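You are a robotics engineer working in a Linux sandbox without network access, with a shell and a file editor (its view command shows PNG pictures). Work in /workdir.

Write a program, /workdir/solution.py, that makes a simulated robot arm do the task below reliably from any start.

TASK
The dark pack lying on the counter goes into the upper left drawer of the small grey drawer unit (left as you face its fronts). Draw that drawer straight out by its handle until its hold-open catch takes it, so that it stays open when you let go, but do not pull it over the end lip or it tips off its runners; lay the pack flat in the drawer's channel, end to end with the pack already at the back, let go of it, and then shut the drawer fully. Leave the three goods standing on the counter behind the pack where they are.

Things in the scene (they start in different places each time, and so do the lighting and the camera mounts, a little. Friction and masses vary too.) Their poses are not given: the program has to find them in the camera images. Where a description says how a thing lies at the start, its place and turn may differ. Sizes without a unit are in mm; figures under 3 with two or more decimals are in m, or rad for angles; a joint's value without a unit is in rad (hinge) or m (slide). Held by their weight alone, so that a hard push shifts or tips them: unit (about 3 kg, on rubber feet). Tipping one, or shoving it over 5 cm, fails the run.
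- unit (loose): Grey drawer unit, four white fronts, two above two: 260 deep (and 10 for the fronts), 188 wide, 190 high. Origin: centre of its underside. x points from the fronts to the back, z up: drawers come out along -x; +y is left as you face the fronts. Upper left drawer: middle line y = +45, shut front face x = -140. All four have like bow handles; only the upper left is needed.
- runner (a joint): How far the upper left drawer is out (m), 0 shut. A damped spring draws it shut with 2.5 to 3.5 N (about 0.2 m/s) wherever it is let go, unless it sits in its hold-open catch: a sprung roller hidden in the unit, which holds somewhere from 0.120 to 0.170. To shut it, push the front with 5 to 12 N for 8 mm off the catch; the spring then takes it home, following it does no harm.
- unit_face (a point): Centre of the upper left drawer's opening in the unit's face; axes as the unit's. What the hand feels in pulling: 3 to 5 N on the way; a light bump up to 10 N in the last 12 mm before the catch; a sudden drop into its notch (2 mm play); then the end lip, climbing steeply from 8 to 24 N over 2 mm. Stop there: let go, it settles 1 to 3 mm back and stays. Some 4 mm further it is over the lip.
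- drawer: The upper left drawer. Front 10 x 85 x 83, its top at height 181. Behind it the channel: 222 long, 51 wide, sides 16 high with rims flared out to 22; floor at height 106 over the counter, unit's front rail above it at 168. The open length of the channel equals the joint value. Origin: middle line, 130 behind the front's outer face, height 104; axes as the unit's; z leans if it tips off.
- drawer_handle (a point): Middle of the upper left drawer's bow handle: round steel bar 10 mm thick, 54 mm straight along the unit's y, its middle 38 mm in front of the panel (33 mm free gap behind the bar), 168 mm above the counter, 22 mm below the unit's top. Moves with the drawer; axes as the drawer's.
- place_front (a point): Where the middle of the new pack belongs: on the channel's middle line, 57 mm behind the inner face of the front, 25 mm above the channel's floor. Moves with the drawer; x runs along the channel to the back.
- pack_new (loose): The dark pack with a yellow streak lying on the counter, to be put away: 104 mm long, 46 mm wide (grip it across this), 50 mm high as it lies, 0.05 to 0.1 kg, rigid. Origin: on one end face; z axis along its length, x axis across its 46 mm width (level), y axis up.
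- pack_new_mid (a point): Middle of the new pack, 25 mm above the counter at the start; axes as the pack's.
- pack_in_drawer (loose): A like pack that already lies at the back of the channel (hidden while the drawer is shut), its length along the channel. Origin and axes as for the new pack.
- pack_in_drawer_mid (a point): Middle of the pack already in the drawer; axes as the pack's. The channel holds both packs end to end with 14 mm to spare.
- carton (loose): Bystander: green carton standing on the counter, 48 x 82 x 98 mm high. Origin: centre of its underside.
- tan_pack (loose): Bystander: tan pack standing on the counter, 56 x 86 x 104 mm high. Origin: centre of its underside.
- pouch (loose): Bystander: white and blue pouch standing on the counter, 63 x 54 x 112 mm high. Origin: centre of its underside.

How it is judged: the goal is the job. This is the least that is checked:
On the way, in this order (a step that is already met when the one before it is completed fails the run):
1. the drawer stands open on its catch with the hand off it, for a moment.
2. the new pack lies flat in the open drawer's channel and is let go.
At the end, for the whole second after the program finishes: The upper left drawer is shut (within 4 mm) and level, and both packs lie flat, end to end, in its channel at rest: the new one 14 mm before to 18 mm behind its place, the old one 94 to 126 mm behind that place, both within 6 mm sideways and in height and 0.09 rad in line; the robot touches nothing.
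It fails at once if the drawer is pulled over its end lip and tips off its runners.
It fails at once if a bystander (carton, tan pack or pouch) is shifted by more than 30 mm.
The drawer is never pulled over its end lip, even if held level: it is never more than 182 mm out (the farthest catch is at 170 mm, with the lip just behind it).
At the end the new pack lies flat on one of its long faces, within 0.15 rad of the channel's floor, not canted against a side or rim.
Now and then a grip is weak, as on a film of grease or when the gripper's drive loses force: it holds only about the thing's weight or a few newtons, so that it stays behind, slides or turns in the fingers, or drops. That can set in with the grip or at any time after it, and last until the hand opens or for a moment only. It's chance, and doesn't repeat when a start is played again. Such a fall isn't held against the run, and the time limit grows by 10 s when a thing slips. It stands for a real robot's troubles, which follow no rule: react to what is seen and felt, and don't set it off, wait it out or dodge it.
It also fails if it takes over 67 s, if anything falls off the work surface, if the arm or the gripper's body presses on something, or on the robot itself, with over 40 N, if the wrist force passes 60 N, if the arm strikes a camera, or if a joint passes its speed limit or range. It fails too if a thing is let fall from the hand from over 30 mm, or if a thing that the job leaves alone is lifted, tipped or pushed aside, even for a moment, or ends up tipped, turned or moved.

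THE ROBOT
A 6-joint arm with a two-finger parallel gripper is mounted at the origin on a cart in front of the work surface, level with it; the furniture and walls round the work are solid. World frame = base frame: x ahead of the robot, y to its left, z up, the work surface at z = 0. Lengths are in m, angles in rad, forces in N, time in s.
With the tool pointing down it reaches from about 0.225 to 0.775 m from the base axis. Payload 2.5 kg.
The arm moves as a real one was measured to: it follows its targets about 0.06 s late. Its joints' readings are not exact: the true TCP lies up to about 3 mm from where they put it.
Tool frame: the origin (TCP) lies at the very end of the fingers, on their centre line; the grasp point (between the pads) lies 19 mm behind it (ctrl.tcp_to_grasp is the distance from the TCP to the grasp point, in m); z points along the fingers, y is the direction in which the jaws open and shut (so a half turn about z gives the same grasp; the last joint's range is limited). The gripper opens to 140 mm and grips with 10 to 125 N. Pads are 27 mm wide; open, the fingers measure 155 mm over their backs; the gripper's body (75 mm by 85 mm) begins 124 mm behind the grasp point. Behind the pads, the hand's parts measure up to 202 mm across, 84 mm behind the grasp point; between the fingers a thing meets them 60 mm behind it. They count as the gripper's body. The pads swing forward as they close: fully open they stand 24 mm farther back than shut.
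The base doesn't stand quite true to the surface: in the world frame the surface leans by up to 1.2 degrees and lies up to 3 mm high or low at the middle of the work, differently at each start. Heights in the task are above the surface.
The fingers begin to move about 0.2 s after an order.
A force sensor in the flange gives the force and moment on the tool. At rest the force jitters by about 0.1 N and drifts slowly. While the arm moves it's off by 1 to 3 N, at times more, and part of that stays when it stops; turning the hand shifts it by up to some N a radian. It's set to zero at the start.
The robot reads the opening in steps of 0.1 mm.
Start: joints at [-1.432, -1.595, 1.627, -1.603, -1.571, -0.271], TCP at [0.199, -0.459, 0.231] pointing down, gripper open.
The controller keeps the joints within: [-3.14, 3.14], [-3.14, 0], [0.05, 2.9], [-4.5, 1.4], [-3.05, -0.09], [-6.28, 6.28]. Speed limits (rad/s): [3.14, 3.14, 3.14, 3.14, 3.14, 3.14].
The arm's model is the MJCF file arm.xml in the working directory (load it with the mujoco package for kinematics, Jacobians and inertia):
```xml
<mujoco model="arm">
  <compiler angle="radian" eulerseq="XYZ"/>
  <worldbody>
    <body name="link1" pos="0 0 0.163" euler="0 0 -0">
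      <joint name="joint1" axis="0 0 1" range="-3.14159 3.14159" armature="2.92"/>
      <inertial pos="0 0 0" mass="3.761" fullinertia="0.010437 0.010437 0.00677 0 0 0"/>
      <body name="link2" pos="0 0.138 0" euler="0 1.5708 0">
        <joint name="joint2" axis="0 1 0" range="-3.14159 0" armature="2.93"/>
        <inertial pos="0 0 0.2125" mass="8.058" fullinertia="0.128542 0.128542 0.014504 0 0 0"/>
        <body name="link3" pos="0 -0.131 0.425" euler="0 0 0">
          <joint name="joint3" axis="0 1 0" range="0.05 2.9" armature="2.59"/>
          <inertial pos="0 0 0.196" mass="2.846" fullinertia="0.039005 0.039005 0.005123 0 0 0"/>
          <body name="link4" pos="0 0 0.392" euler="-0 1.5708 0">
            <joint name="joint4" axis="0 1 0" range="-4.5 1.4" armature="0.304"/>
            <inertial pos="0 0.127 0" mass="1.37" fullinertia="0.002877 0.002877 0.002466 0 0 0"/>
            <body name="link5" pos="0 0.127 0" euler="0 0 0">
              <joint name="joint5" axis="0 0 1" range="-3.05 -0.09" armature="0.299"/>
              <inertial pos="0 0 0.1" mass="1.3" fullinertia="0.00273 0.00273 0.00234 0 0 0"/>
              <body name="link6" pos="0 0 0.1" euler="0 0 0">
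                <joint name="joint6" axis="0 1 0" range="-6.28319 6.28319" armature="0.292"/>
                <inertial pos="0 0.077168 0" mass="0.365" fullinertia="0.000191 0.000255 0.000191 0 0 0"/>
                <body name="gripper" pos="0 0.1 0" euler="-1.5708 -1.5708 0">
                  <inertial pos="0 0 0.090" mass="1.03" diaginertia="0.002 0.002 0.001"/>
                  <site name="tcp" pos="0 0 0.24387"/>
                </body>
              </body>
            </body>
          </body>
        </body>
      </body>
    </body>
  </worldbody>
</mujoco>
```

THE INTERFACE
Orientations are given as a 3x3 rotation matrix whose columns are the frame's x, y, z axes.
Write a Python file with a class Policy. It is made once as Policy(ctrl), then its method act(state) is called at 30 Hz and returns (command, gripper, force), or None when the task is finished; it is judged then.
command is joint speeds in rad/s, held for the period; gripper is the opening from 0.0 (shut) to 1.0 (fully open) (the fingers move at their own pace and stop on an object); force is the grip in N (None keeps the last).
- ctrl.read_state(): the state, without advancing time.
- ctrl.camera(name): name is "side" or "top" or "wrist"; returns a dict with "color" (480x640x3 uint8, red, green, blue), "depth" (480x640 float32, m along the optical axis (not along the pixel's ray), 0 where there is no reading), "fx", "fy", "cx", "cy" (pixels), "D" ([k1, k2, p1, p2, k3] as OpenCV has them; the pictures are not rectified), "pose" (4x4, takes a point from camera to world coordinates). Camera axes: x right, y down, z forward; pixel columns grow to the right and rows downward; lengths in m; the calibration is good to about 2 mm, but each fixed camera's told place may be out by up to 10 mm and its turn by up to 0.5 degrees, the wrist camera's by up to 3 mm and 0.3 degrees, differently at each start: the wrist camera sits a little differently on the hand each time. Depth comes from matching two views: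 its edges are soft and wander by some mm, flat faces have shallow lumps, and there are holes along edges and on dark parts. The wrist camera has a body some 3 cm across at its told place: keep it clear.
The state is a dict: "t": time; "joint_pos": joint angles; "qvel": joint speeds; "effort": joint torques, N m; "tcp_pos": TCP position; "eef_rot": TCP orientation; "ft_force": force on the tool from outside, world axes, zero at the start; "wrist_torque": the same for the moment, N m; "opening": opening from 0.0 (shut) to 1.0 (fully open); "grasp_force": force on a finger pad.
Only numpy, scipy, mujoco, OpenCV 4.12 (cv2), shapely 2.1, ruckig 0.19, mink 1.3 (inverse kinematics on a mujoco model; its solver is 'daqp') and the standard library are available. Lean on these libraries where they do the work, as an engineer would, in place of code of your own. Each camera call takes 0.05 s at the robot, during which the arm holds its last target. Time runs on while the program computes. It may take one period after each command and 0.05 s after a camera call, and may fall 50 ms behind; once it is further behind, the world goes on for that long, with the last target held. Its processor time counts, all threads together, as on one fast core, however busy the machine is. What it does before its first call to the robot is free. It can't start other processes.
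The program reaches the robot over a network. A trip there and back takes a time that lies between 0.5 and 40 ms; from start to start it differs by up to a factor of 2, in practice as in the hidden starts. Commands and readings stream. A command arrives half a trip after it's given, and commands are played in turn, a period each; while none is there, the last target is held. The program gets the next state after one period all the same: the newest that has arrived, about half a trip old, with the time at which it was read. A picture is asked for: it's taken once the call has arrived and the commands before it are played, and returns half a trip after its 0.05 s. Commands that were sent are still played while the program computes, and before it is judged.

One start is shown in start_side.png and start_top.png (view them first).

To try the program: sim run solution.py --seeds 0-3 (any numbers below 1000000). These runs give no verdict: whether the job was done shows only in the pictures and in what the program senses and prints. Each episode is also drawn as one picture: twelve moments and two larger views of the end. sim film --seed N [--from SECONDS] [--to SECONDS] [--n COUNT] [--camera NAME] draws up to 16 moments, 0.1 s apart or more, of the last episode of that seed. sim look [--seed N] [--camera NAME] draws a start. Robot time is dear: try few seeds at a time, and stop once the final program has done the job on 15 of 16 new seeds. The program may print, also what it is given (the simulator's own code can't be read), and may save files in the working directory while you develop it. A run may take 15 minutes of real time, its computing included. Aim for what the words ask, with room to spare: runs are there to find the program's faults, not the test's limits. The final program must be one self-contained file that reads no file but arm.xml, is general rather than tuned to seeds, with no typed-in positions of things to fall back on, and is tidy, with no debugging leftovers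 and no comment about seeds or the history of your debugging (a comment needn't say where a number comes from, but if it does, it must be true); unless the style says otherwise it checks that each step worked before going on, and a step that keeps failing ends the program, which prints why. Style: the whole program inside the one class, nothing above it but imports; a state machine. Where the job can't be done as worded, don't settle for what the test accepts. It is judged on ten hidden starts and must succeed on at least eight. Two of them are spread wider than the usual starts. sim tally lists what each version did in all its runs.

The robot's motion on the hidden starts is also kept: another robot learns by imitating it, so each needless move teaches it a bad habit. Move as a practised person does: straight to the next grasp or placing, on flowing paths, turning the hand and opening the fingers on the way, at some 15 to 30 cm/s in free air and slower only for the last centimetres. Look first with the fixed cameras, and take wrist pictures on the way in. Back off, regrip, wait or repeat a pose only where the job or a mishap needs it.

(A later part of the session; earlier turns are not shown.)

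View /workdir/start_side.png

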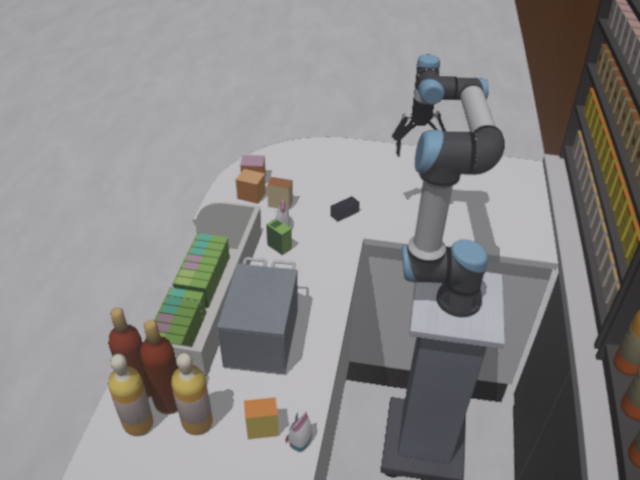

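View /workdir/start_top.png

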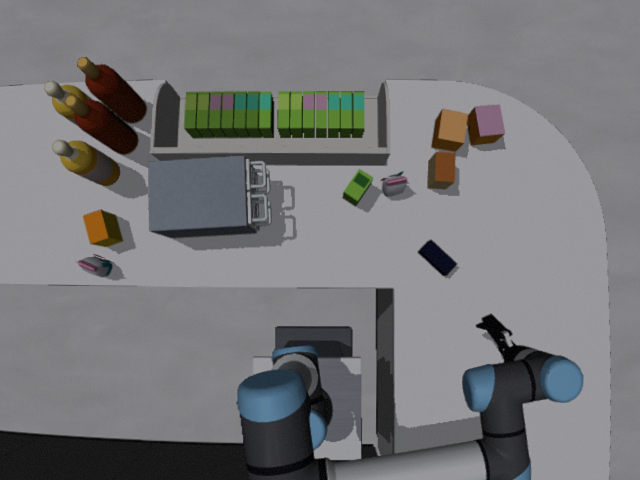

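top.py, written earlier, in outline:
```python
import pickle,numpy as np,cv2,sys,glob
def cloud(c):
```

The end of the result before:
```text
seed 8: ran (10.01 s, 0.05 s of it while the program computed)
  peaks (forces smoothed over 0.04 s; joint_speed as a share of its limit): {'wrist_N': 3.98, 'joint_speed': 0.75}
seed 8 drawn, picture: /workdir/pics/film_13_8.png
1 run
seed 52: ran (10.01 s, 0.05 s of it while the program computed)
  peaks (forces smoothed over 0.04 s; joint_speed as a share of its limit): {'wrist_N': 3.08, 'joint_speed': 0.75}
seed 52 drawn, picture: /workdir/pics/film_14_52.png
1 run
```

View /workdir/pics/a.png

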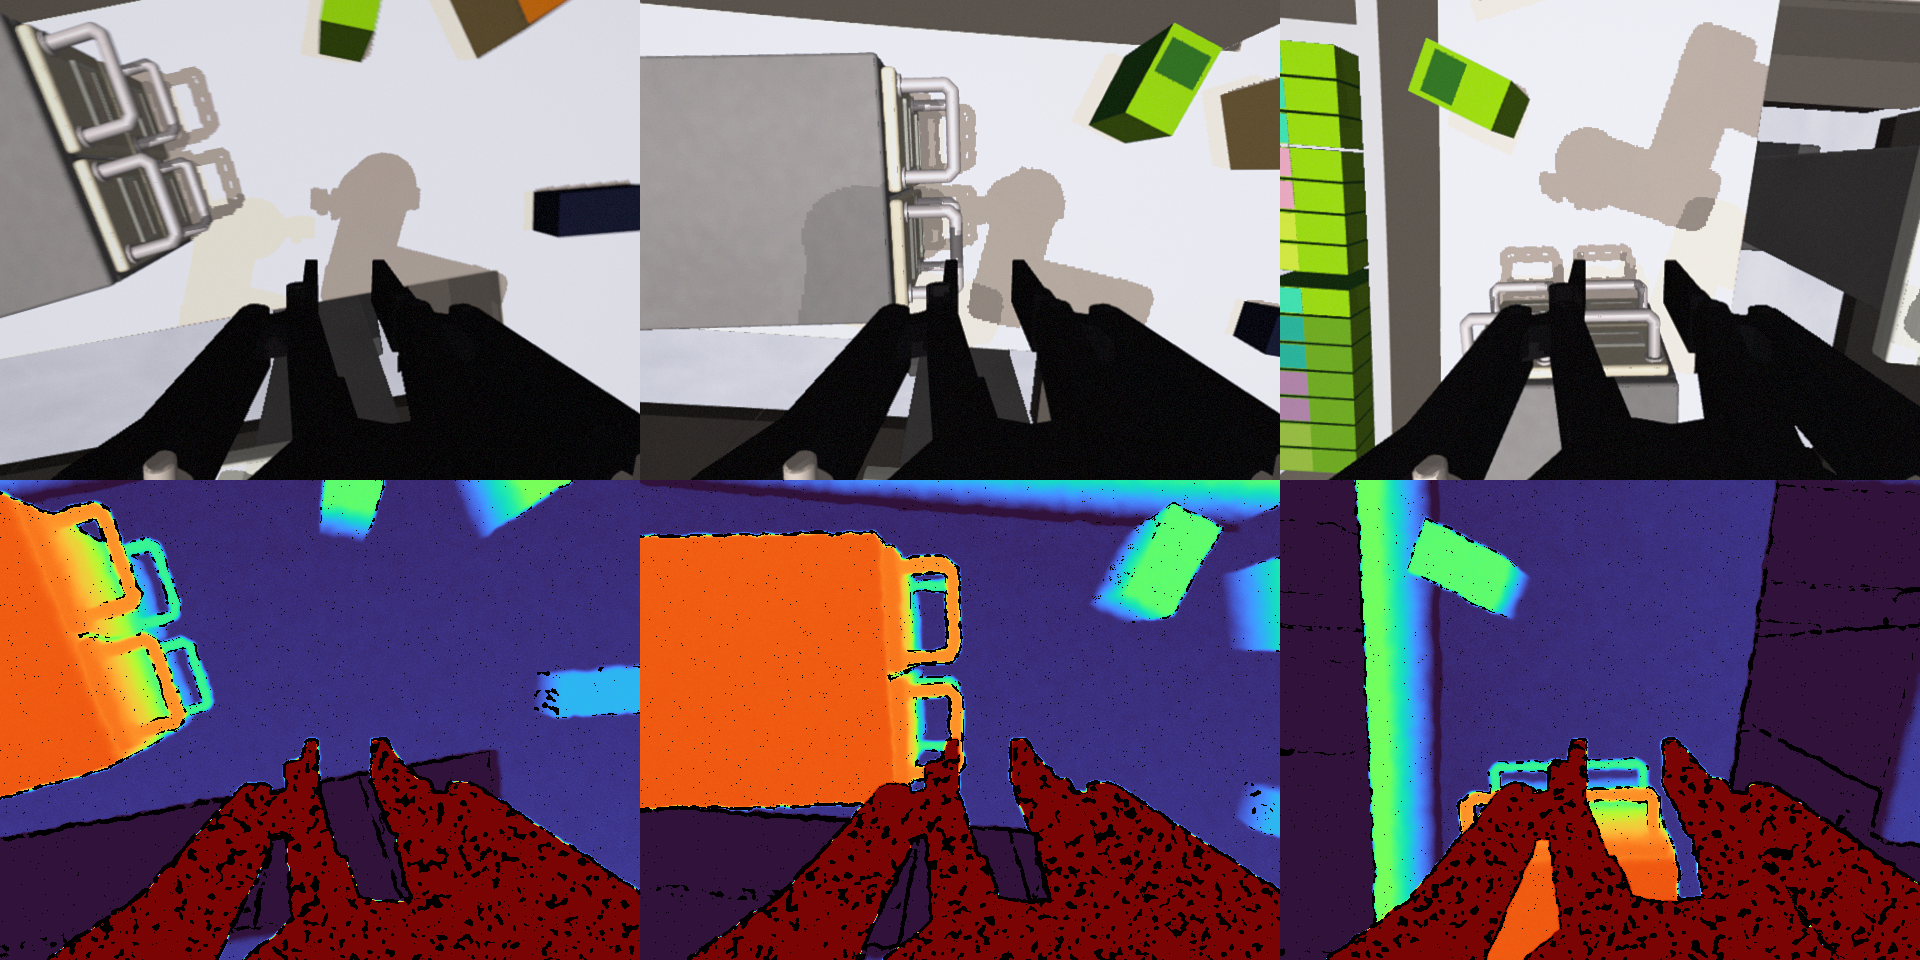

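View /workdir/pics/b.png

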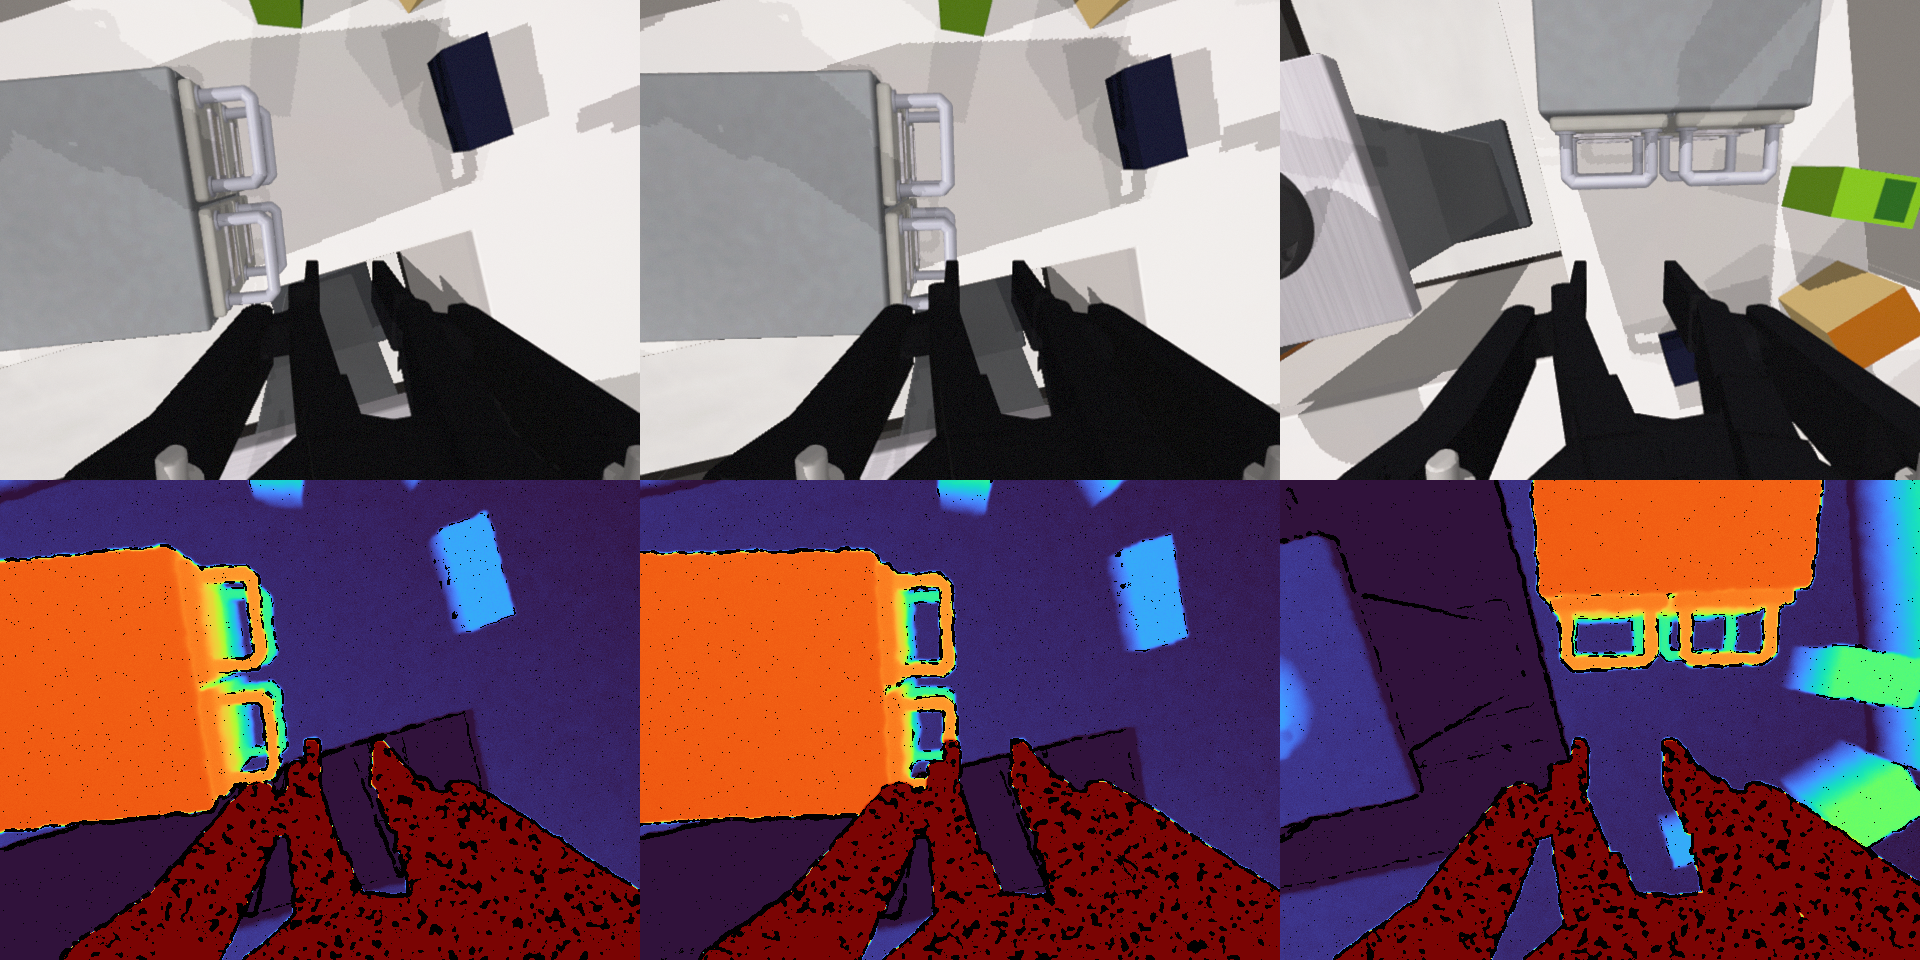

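```bash
cd /workdir; python -c "import matplotlib; print(matplotlib.__version__)"; cat > a.py <<'E'
from top import *
def scat(pts,s=4,o=(500,60),size=(900,1000),im=None,col=0):
    if im is None:
        im=np.full(size+(3,),255,np.uint8)
        for k in range(-300,300,10):
            c=(150,150,255) if k%50==0 else (225,225,225)
            cv2.line(im,(o[0]+k*s,0),(o[0]+k*s,size[0]),c); cv2.line(im,(0,o[1]+k*s),(size[1],o[1]+k*s),c)
    u=(pts[:,0]*1e3*s+o[0]).astype(int); v=(pts[:,1]*1e3*s+o[1]).astype(int); k=(u>=0)&(u<size[1])&(v>=0)&(v<size[0]); im[v[k],u[k]]=col; return im
if __name__=='__main__':
  log,pics=pickle.load(open('data/probe0.pkl','rb'))
  W=[p for p in pics if p[0]=='wrist']
  out=[]
  for n,c,s0,s1 in W:
    T=np.eye(4);T[:3,:3]=s1['eef_rot'];T[:3,3]=s1['tcp_pos']; X=np.linalg.inv(T)@c['pose']; print(s0['t'],s1['t'],s1['opening'],X[:3,3],X[:3,2],plane(cloud(c)))
  for i in(0,4):
    n,c,s0,s1=W[i]
    p=(cloud(c).reshape(-1,3)-s1['tcp_pos'])@s1['eef_rot']; p=p[(p[:,2]<.01)]
    out.append(scat(p[:,[1,2]]*[1,-1],size=(700,1000)))
    out.append(scat(p[:,[0,2]]*[1,-1],size=(700,500),o=(250,60)))
  cv2.imwrite('pics/a.png',np.vstack([np.hstack(out[:2]),np.hstack(out[2:])]))
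  for st,q in log[::8]: print(round(st['t'],3),st['joint_pos']-q,st['ft_force'],round(st['opening'],3))
E
python a.py
```

View /workdir/pics/a.png

View /workdir/pics/film_13_8.png

```text
0.0 0.1 1.0005 [ 0.0668 -0.0187 -0.2238] [-0.2002 -0.001   0.9798] (array([-0.0069,  0.0027,  0.0035]), np.float64(0.0009062574486200499))
2.2167 2.2667 0.22992857142857143 [ 0.0625 -0.0059 -0.2237] [-0.2002 -0.0057  0.9797] (array([-0.0112,  0.001 ,  0.0033]), np.float64(0.0009304519866130507))
2.6 2.6583 0.22992857142857143 [ 0.063  -0.011  -0.2237] [-0.2002 -0.004   0.9798] (array([-0.0113,  0.0002,  0.0034]), np.float64(0.001005818663907066))
3.6583 3.7083 0.22992857142857143 [ 0.0668 -0.0187 -0.2237] [-0.2002 -0.001   0.9798] (array([-0.0116, -0.0004,  0.0036]), np.float64(0.0010216521630899294))
5.6583 5.7083 0.3303928571428571 [ 0.0668 -0.0187 -0.2238] [-0.2002 -0.001   0.9798] (array([-0.0288, -0.0042,  0.0115]), np.float64(0.001982827950785643))
8.6083 8.6583 0.3303928571428571 [ 0.0668 -0.0187 -0.2237] [-0.2002 -0.001   0.9798] (array([-0.0124,  0.0019,  0.0035]), np.float64(0.0015958004779192605))
0.0 [-0.  0.  0. -0.  0. -0.] [0. 0. 0.] 1.0
0.417 [-0.0043  0.0044 -0.0041 -0.0002 -0.      0.0024] [ 0.2507 -0.1401 -0.7915] 0.9
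0.683 [-0.0156  0.0144 -0.0132 -0.0011 -0.0001  0.0075] [ 0.0637 -0.7747 -0.0894] 0.424
0.95 [-0.0321  0.023  -0.0198 -0.0031 -0.0001  0.0101] [ 0.6949  0.3336 -0.1654] 0.23
1.217 [-0.0532  0.0233 -0.0182 -0.005  -0.      0.0056] [ 1.6937 -1.0829 -0.7273] 0.23
1.483 [-0.0738  0.0111 -0.0078 -0.0034 -0.     -0.005 ] [ 2.2049 -3.0781 -0.0722] 0.23
1.75 [-0.0826 -0.0085  0.0068  0.0015 -0.     -0.0122] [ 5.2008 -0.8035 -1.1133] 0.23
2.017 [-0.0725 -0.0236  0.0192  0.0043  0.     -0.0093] [ 5.8545  0.0249 -1.6547] 0.23
2.333 [-0.0459 -0.024   0.0215  0.0026 -0.0002 -0.002 ] [ 5.9177 -3.1013 -0.2366] 0.23
2.6 [-0.0288 -0.0191  0.0184  0.0007  0.0001  0.0013] [ 7.9621  0.1986 -1.3143] 0.23
2.925 [-0.0109 -0.0082  0.0083 -0.0001  0.0001  0.0012] [ 8.2132  0.7185 -0.9014] 0.23
3.192 [-0.0008 -0.0006  0.0007 -0.      0.      0.0001] [7.8554 0.9477 0.0139] 0.23
3.458 [ 0.  0. -0. -0. -0. -0.] [ 8.0454  0.1877 -0.1677] 0.23
3.825 [ 0.0002 -0.      0.0001 -0.     -0.     -0.0038] [8.6056 0.4081 0.0293] 0.23
4.092 [ 0.0034 -0.      0.0007 -0.0006  0.     -0.0748] [ 7.2725  1.0207 -0.2747] 0.33
4.358 [ 0.007  -0.0002  0.0015 -0.0013 -0.     -0.1529] [ 5.3051 -0.2661 -0.7629] 0.33
4.625 [ 0.0073 -0.0004  0.0018 -0.0014 -0.     -0.1641] [ 2.8376 -0.7753  0.3669] 0.33
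4.892 [ 0.0044 -0.0004  0.0012 -0.0009 -0.     -0.0995] [-0.0238  0.5076  0.28  ] 0.33
5.158 [ 0.0006 -0.      0.0002 -0.0001 -0.     -0.0157] [-0.8933  1.675  -0.0229] 0.33
5.425 [-0. -0.  0. -0. -0. -0.] [-1.4252  2.0264 -0.2622] 0.33
5.742 [ 0.      0.      0.     -0.     -0.      0.0005] [-1.6107  1.8039  0.0538] 0.33
6.008 [ 0.      0.      0.     -0.     -0.      0.0343] [-1.2154  1.5622  0.4043] 0.33
6.275 [ 0.   0.   0.  -0.  -0.   0.1] [-0.9127  1.019  -0.3258] 0.33
6.542 [-0.     -0.     -0.     -0.     -0.      0.1647] [ 1.528  -0.9167 -0.5528] 0.33
6.808 [ 0.     -0.      0.     -0.     -0.      0.2058] [ 3.9582 -1.0518 -0.2032] 0.33
7.075 [-0.     -0.      0.     -0.     -0.      0.2109] [ 9.948   1.6863 -0.7797] 0.33
7.342 [ 0.      0.      0.     -0.     -0.      0.1789] [11.0928  4.7317 -1.3444] 0.33
7.608 [ 0.      0.      0.     -0.     -0.      0.1188] [10.5411  9.0487 -0.0344] 0.33
7.875 [ 0.      0.      0.     -0.     -0.      0.0505] [9.9905 9.9729 0.0183] 0.33
8.142 [ 0.     -0.      0.     -0.     -0.      0.0044] [ 9.1658 10.2956 -0.2508] 0.33
8.408 [-0.  0.  0.  0. -0. -0.] [ 9.5532  9.8625 -0.3757] 0.33
Traceback (most recent call last):
  File "<string>", line 1, in <module>
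    import matplotlib; print(matplotlib.__version__)
    ^^^^^^^^^^^^^^^^^
ModuleNotFoundError: No module named 'matplotlib'
```

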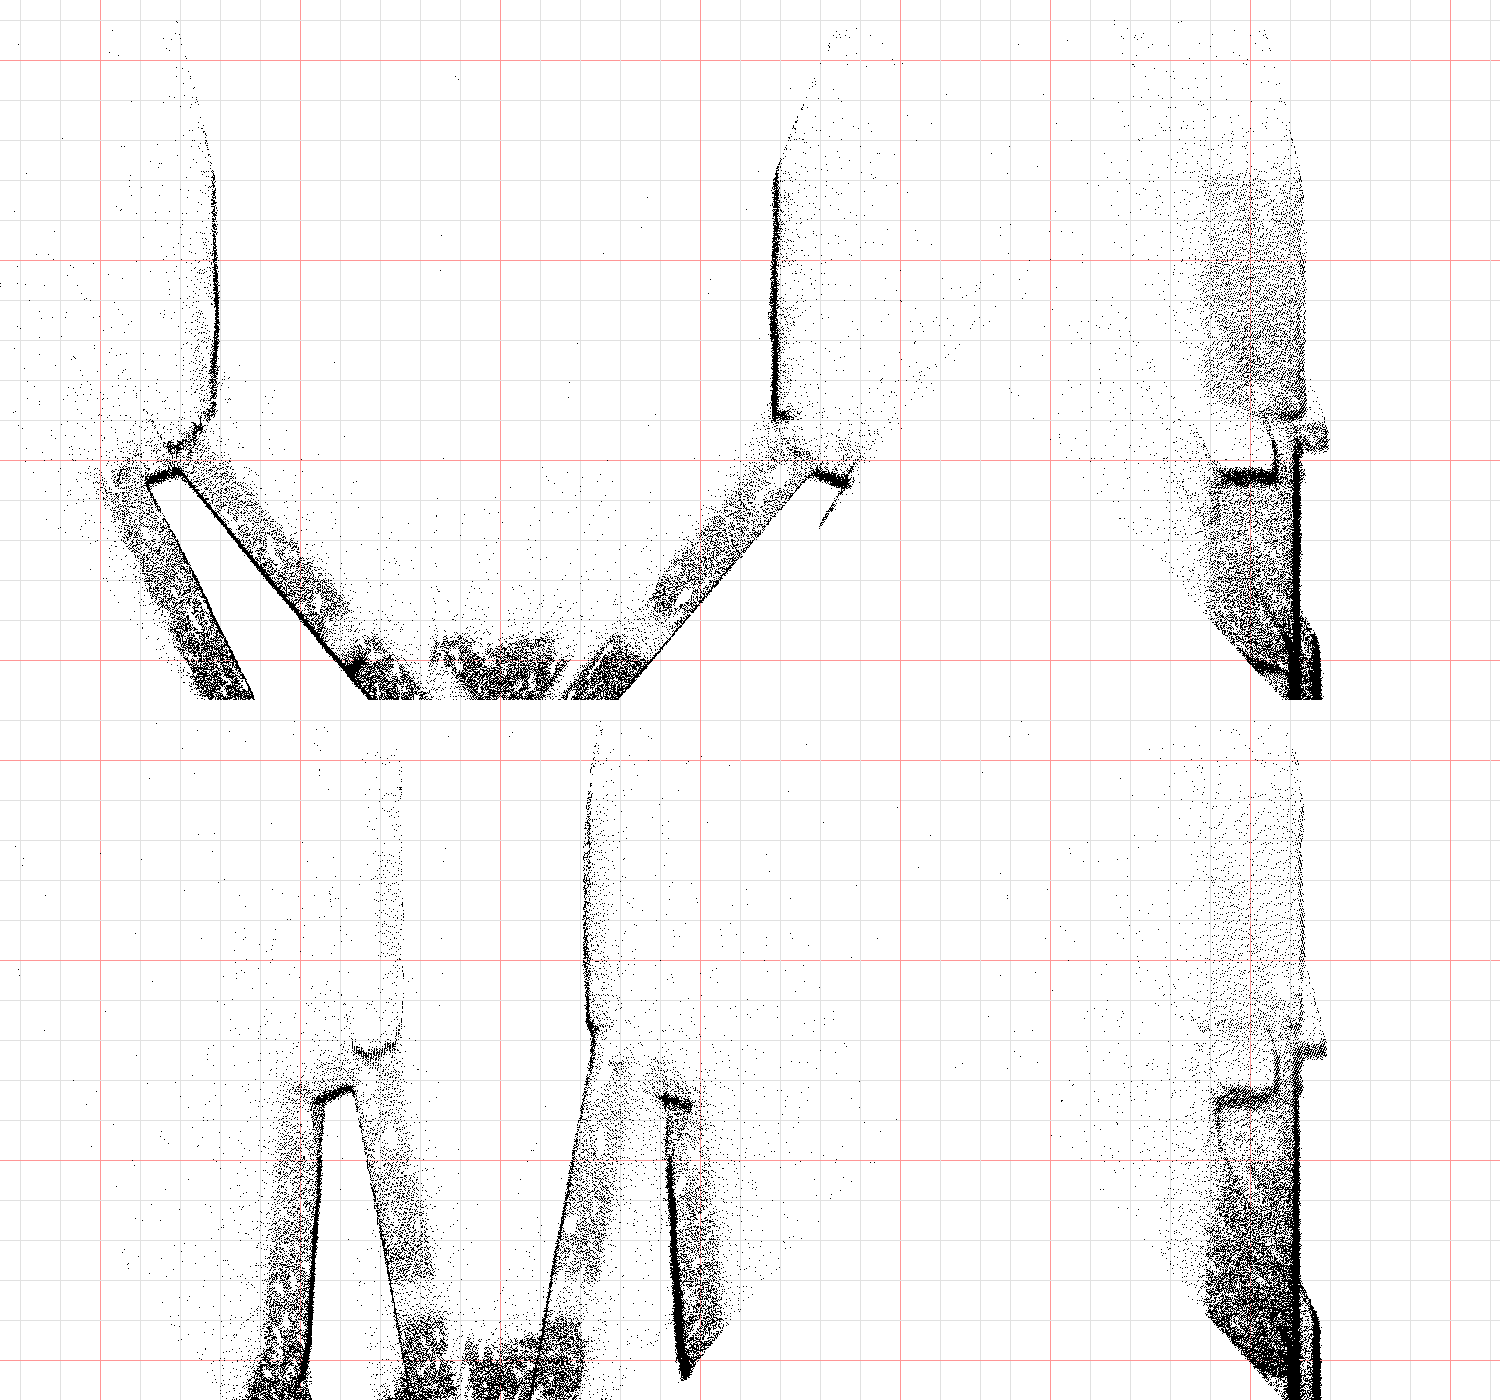

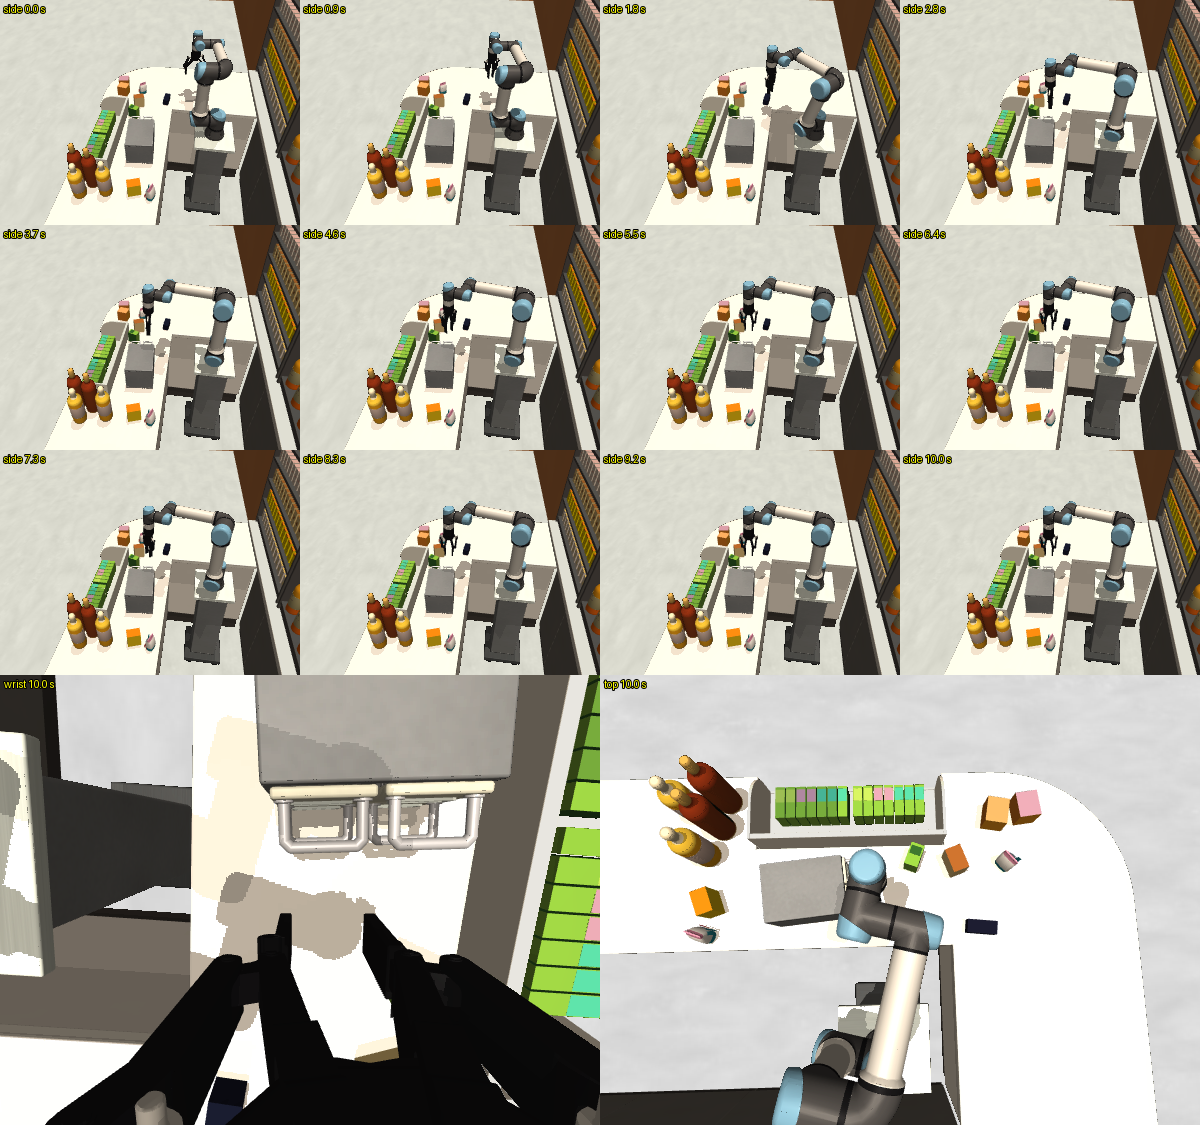

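```bash
cd /workdir; cat > b.py <<'E'
from a import *
out=[]
for f,ii in(('data/probe0.pkl',(2,3,5)),('data/probe1.pkl',(2,3,5))):
  log,pics=pickle.load(open(f,'rb'))
  W=[p for p in pics if p[0]=='wrist']
  s=W[3][3]; R=s['eef_rot']; t=np.arctan2(R[1,0],R[0,0])+np.pi/2; Rz=np.array([[np.cos(t),-np.sin(t),0],[np.sin(t),np.cos(t),0],[0,0,1]])
  w,_=plane(cloud(W[3][1]))
  for i in ii:
    P=cloud(W[i][1]).reshape(-1,3); P[:,2]-=P[:,:2]@w[:2]+w[2]; p=(P-[*s['tcp_pos'][:2],0])@Rz+[0,.045,0]
    im=None
    for lo,hi,c in((.12,.16,(0,200,0)),(.16,.176,(255,0,0)),(.176,.186,(0,0,255)),(.186,.2,(0,0,0))):
      im=scat(p[(p[:,2]>lo)&(p[:,2]<hi)][:,:2],s=4,o=(120,480),size=(960,640),im=im,col=c)
    out.append(im); print(np.median(p[(p[:,2]>.185)&(p[:,2]<.2),2]))
cv2.imwrite('pics/a.png',np.vstack([np.hstack(out[:3]),np.hstack(out[3:])]))
E
python b.py
```

View /workdir/pics/a.png

```text
0.19048309899677435
0.1905767860649323
0.19079726989546122
0.19016101427584492
0.19004801981686462
0.18965216779683924
```

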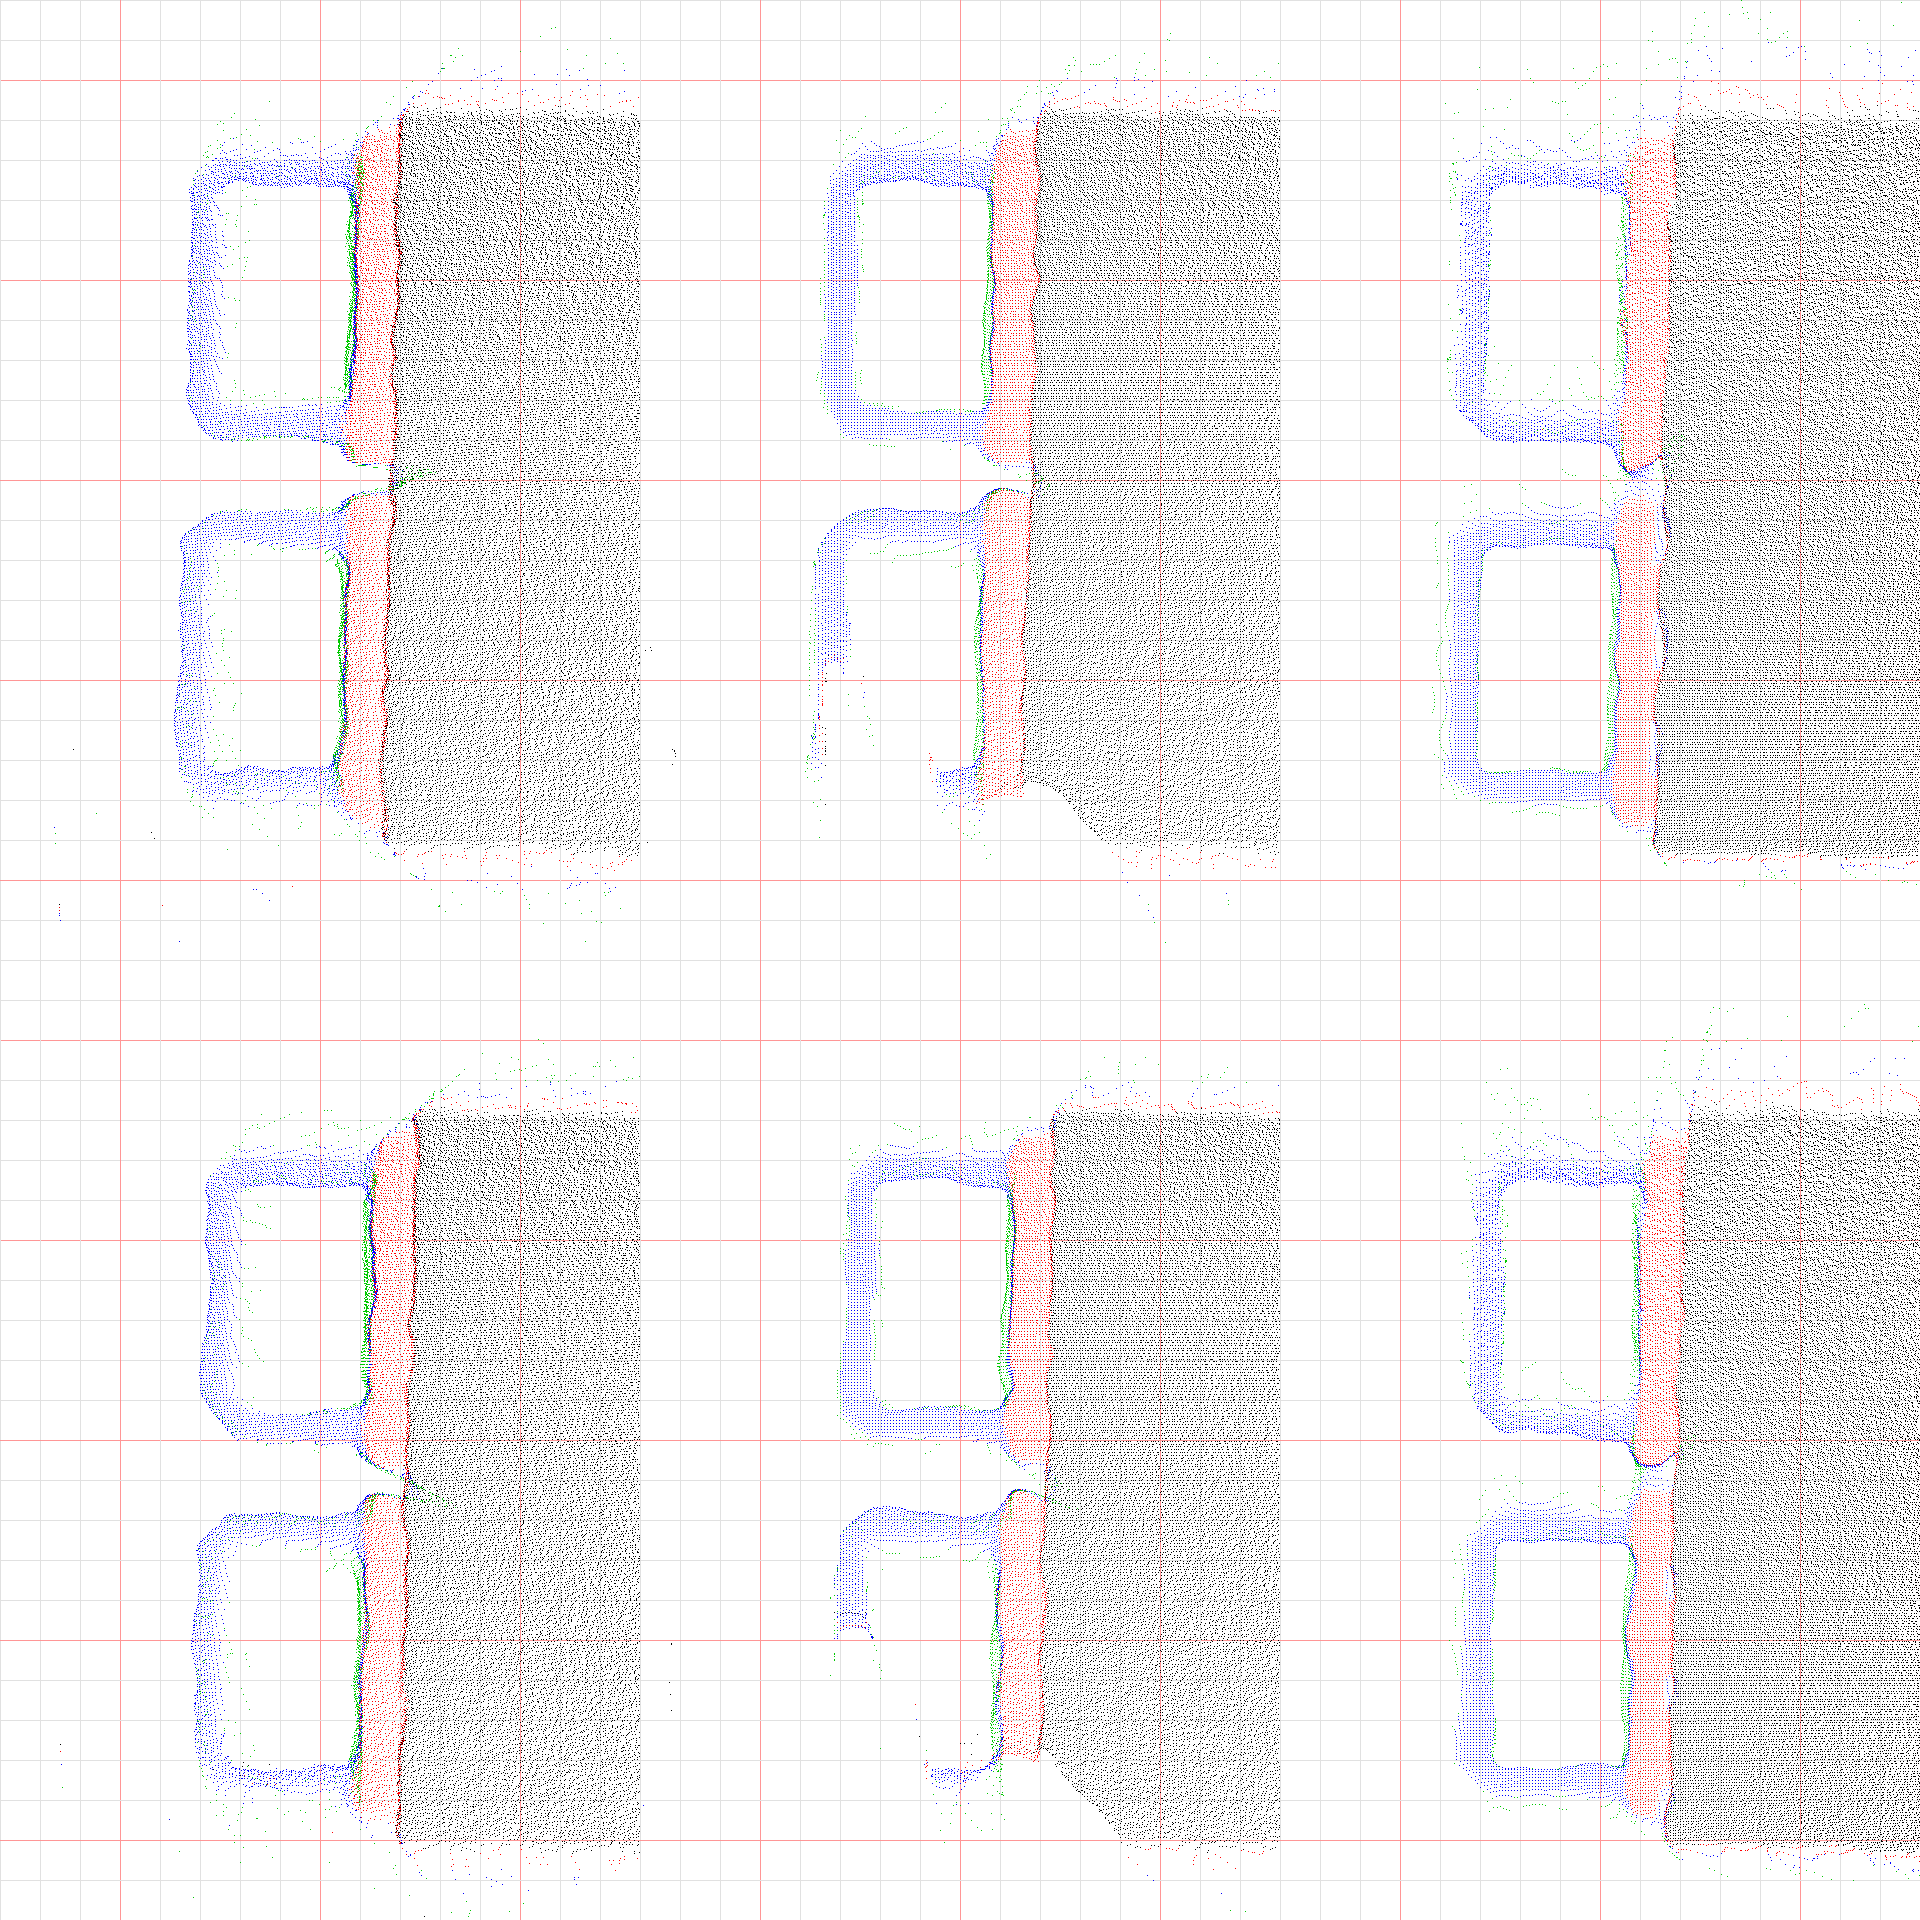

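```bash
cd /workdir; cat > c.py <<'E'
from a import *
rows=[]
for i,(u,v) in ((5,(432,285)),(11,(405,248)),(6,(432,238)),(10,(357,255)),(9,(428,262))):
    d=pickle.load(open(f'data/cap{i}.pkl','rb')); r=[]
    c=d['top']; P=cloud(c); w,s=plane(P); h=P[...,2]-P[...,:2]@w[:2]-w[2]
    im=cv2.applyColorMap((np.clip(np.nan_to_num(h)/.1+.1,0,1)*255).astype(np.uint8),cv2.COLORMAP_TURBO); im[np.isnan(h)]=0
    r=[cv2.resize(x[v-40:v+40,u-40:u+40],None,fx=4,fy=4,interpolation=0) for x in (c['color'][...,::-1],im)]
    c=d['wrist']; h=cloud(c)[...,2]; im=cv2.applyColorMap((np.clip(np.nan_to_num(h)/.1+.1,0,1)*255).astype(np.uint8),cv2.COLORMAP_TURBO); im[np.isnan(h)]=0
    r+=[x[60:380,:320] for x in (c['color'][...,::-1],im)]
    rows.append(np.vstack(r))
cv2.imwrite('pics/a.png',np.hstack(rows))
for i in range(12):
    d=pickle.load(open(f'data/cap{i}.pkl','rb')); s=d['st']; p=(cloud(d['wrist']).reshape(-1,3)-s['tcp_pos'])@s['eef_rot']
    k=(p[:,2]>-.08)&(p[:,2]<-.035)&(np.abs(p[:,0])<.012)
    a=np.median(p[k&(np.abs(p[:,1]-.07)<.008),1]); b=np.median(p[k&(np.abs(p[:,1]+.07)<.008),1])
    k=(p[:,2]>-.15)&(p[:,2]<-.115)&(p[:,0]>.005)&(p[:,0]<.02)
    k2=(p[:,2]>-.112)&(p[:,2]<-.096)&(abs(p[:,0])<.005)&(abs(abs(p[:,1])-.084)<.003)
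    print(i,np.array([a,b,(a+b)/2,a-b,np.median(p[k,0]),np.median(p[k2,2])])*1e3, ((d['wrist']['pose'][:3,3]-s['tcp_pos'])@s['eef_rot'])*1e3)
E
python c.py
```

View /workdir/pics/a.png

```text
0 [  70.5441  -69.2261    0.659   139.7702   10.6186 -104.726 ] [  66.8365  -18.7067 -223.7594]
1 [  70.6387  -69.9138    0.3625  140.5525    9.9257 -102.8687] [  66.8357  -18.7    -223.7606]
2 [  70.102   -70.0863    0.0078  140.1884   12.2658 -105.0812] [  66.8341  -18.7017 -223.7531]
3 [  67.5682  -72.2504   -2.3411  139.8186   11.1748 -104.7198] [  66.8334  -18.7029 -223.7517]
4 [  69.5693  -70.0522   -0.2414  139.6215   13.0332 -102.1042] [  66.8365  -18.7013 -223.7557]
5 [  70.5575  -69.3798    0.5889  139.9373   14.345  -102.7305] [  66.8326  -18.7045 -223.7512]
6 [  71.1215  -69.5806    0.7704  140.702    11.7951 -105.5412] [  66.8349  -18.7106 -223.7542]
7 [  68.6936  -70.9591   -1.1328  139.6528   12.3826 -105.2555] [  66.8339  -18.7083 -223.7533]
8 [  68.9071  -71.0372   -1.065   139.9443   11.5162 -104.6429] [  66.8331  -18.7047 -223.749 ]
9 [  70.7892  -69.2531    0.768   140.0423   10.0545 -102.9909] [  66.8296  -18.6981 -223.7437]
10 [  67.3181  -71.8238   -2.2529  139.1419   10.9373 -103.1925] [  66.8324  -18.7007 -223.7606]
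11 [  70.8998  -68.9642    0.9678  139.864    12.0646 -104.7133] [  66.8409  -18.6963 -223.754 ]
```

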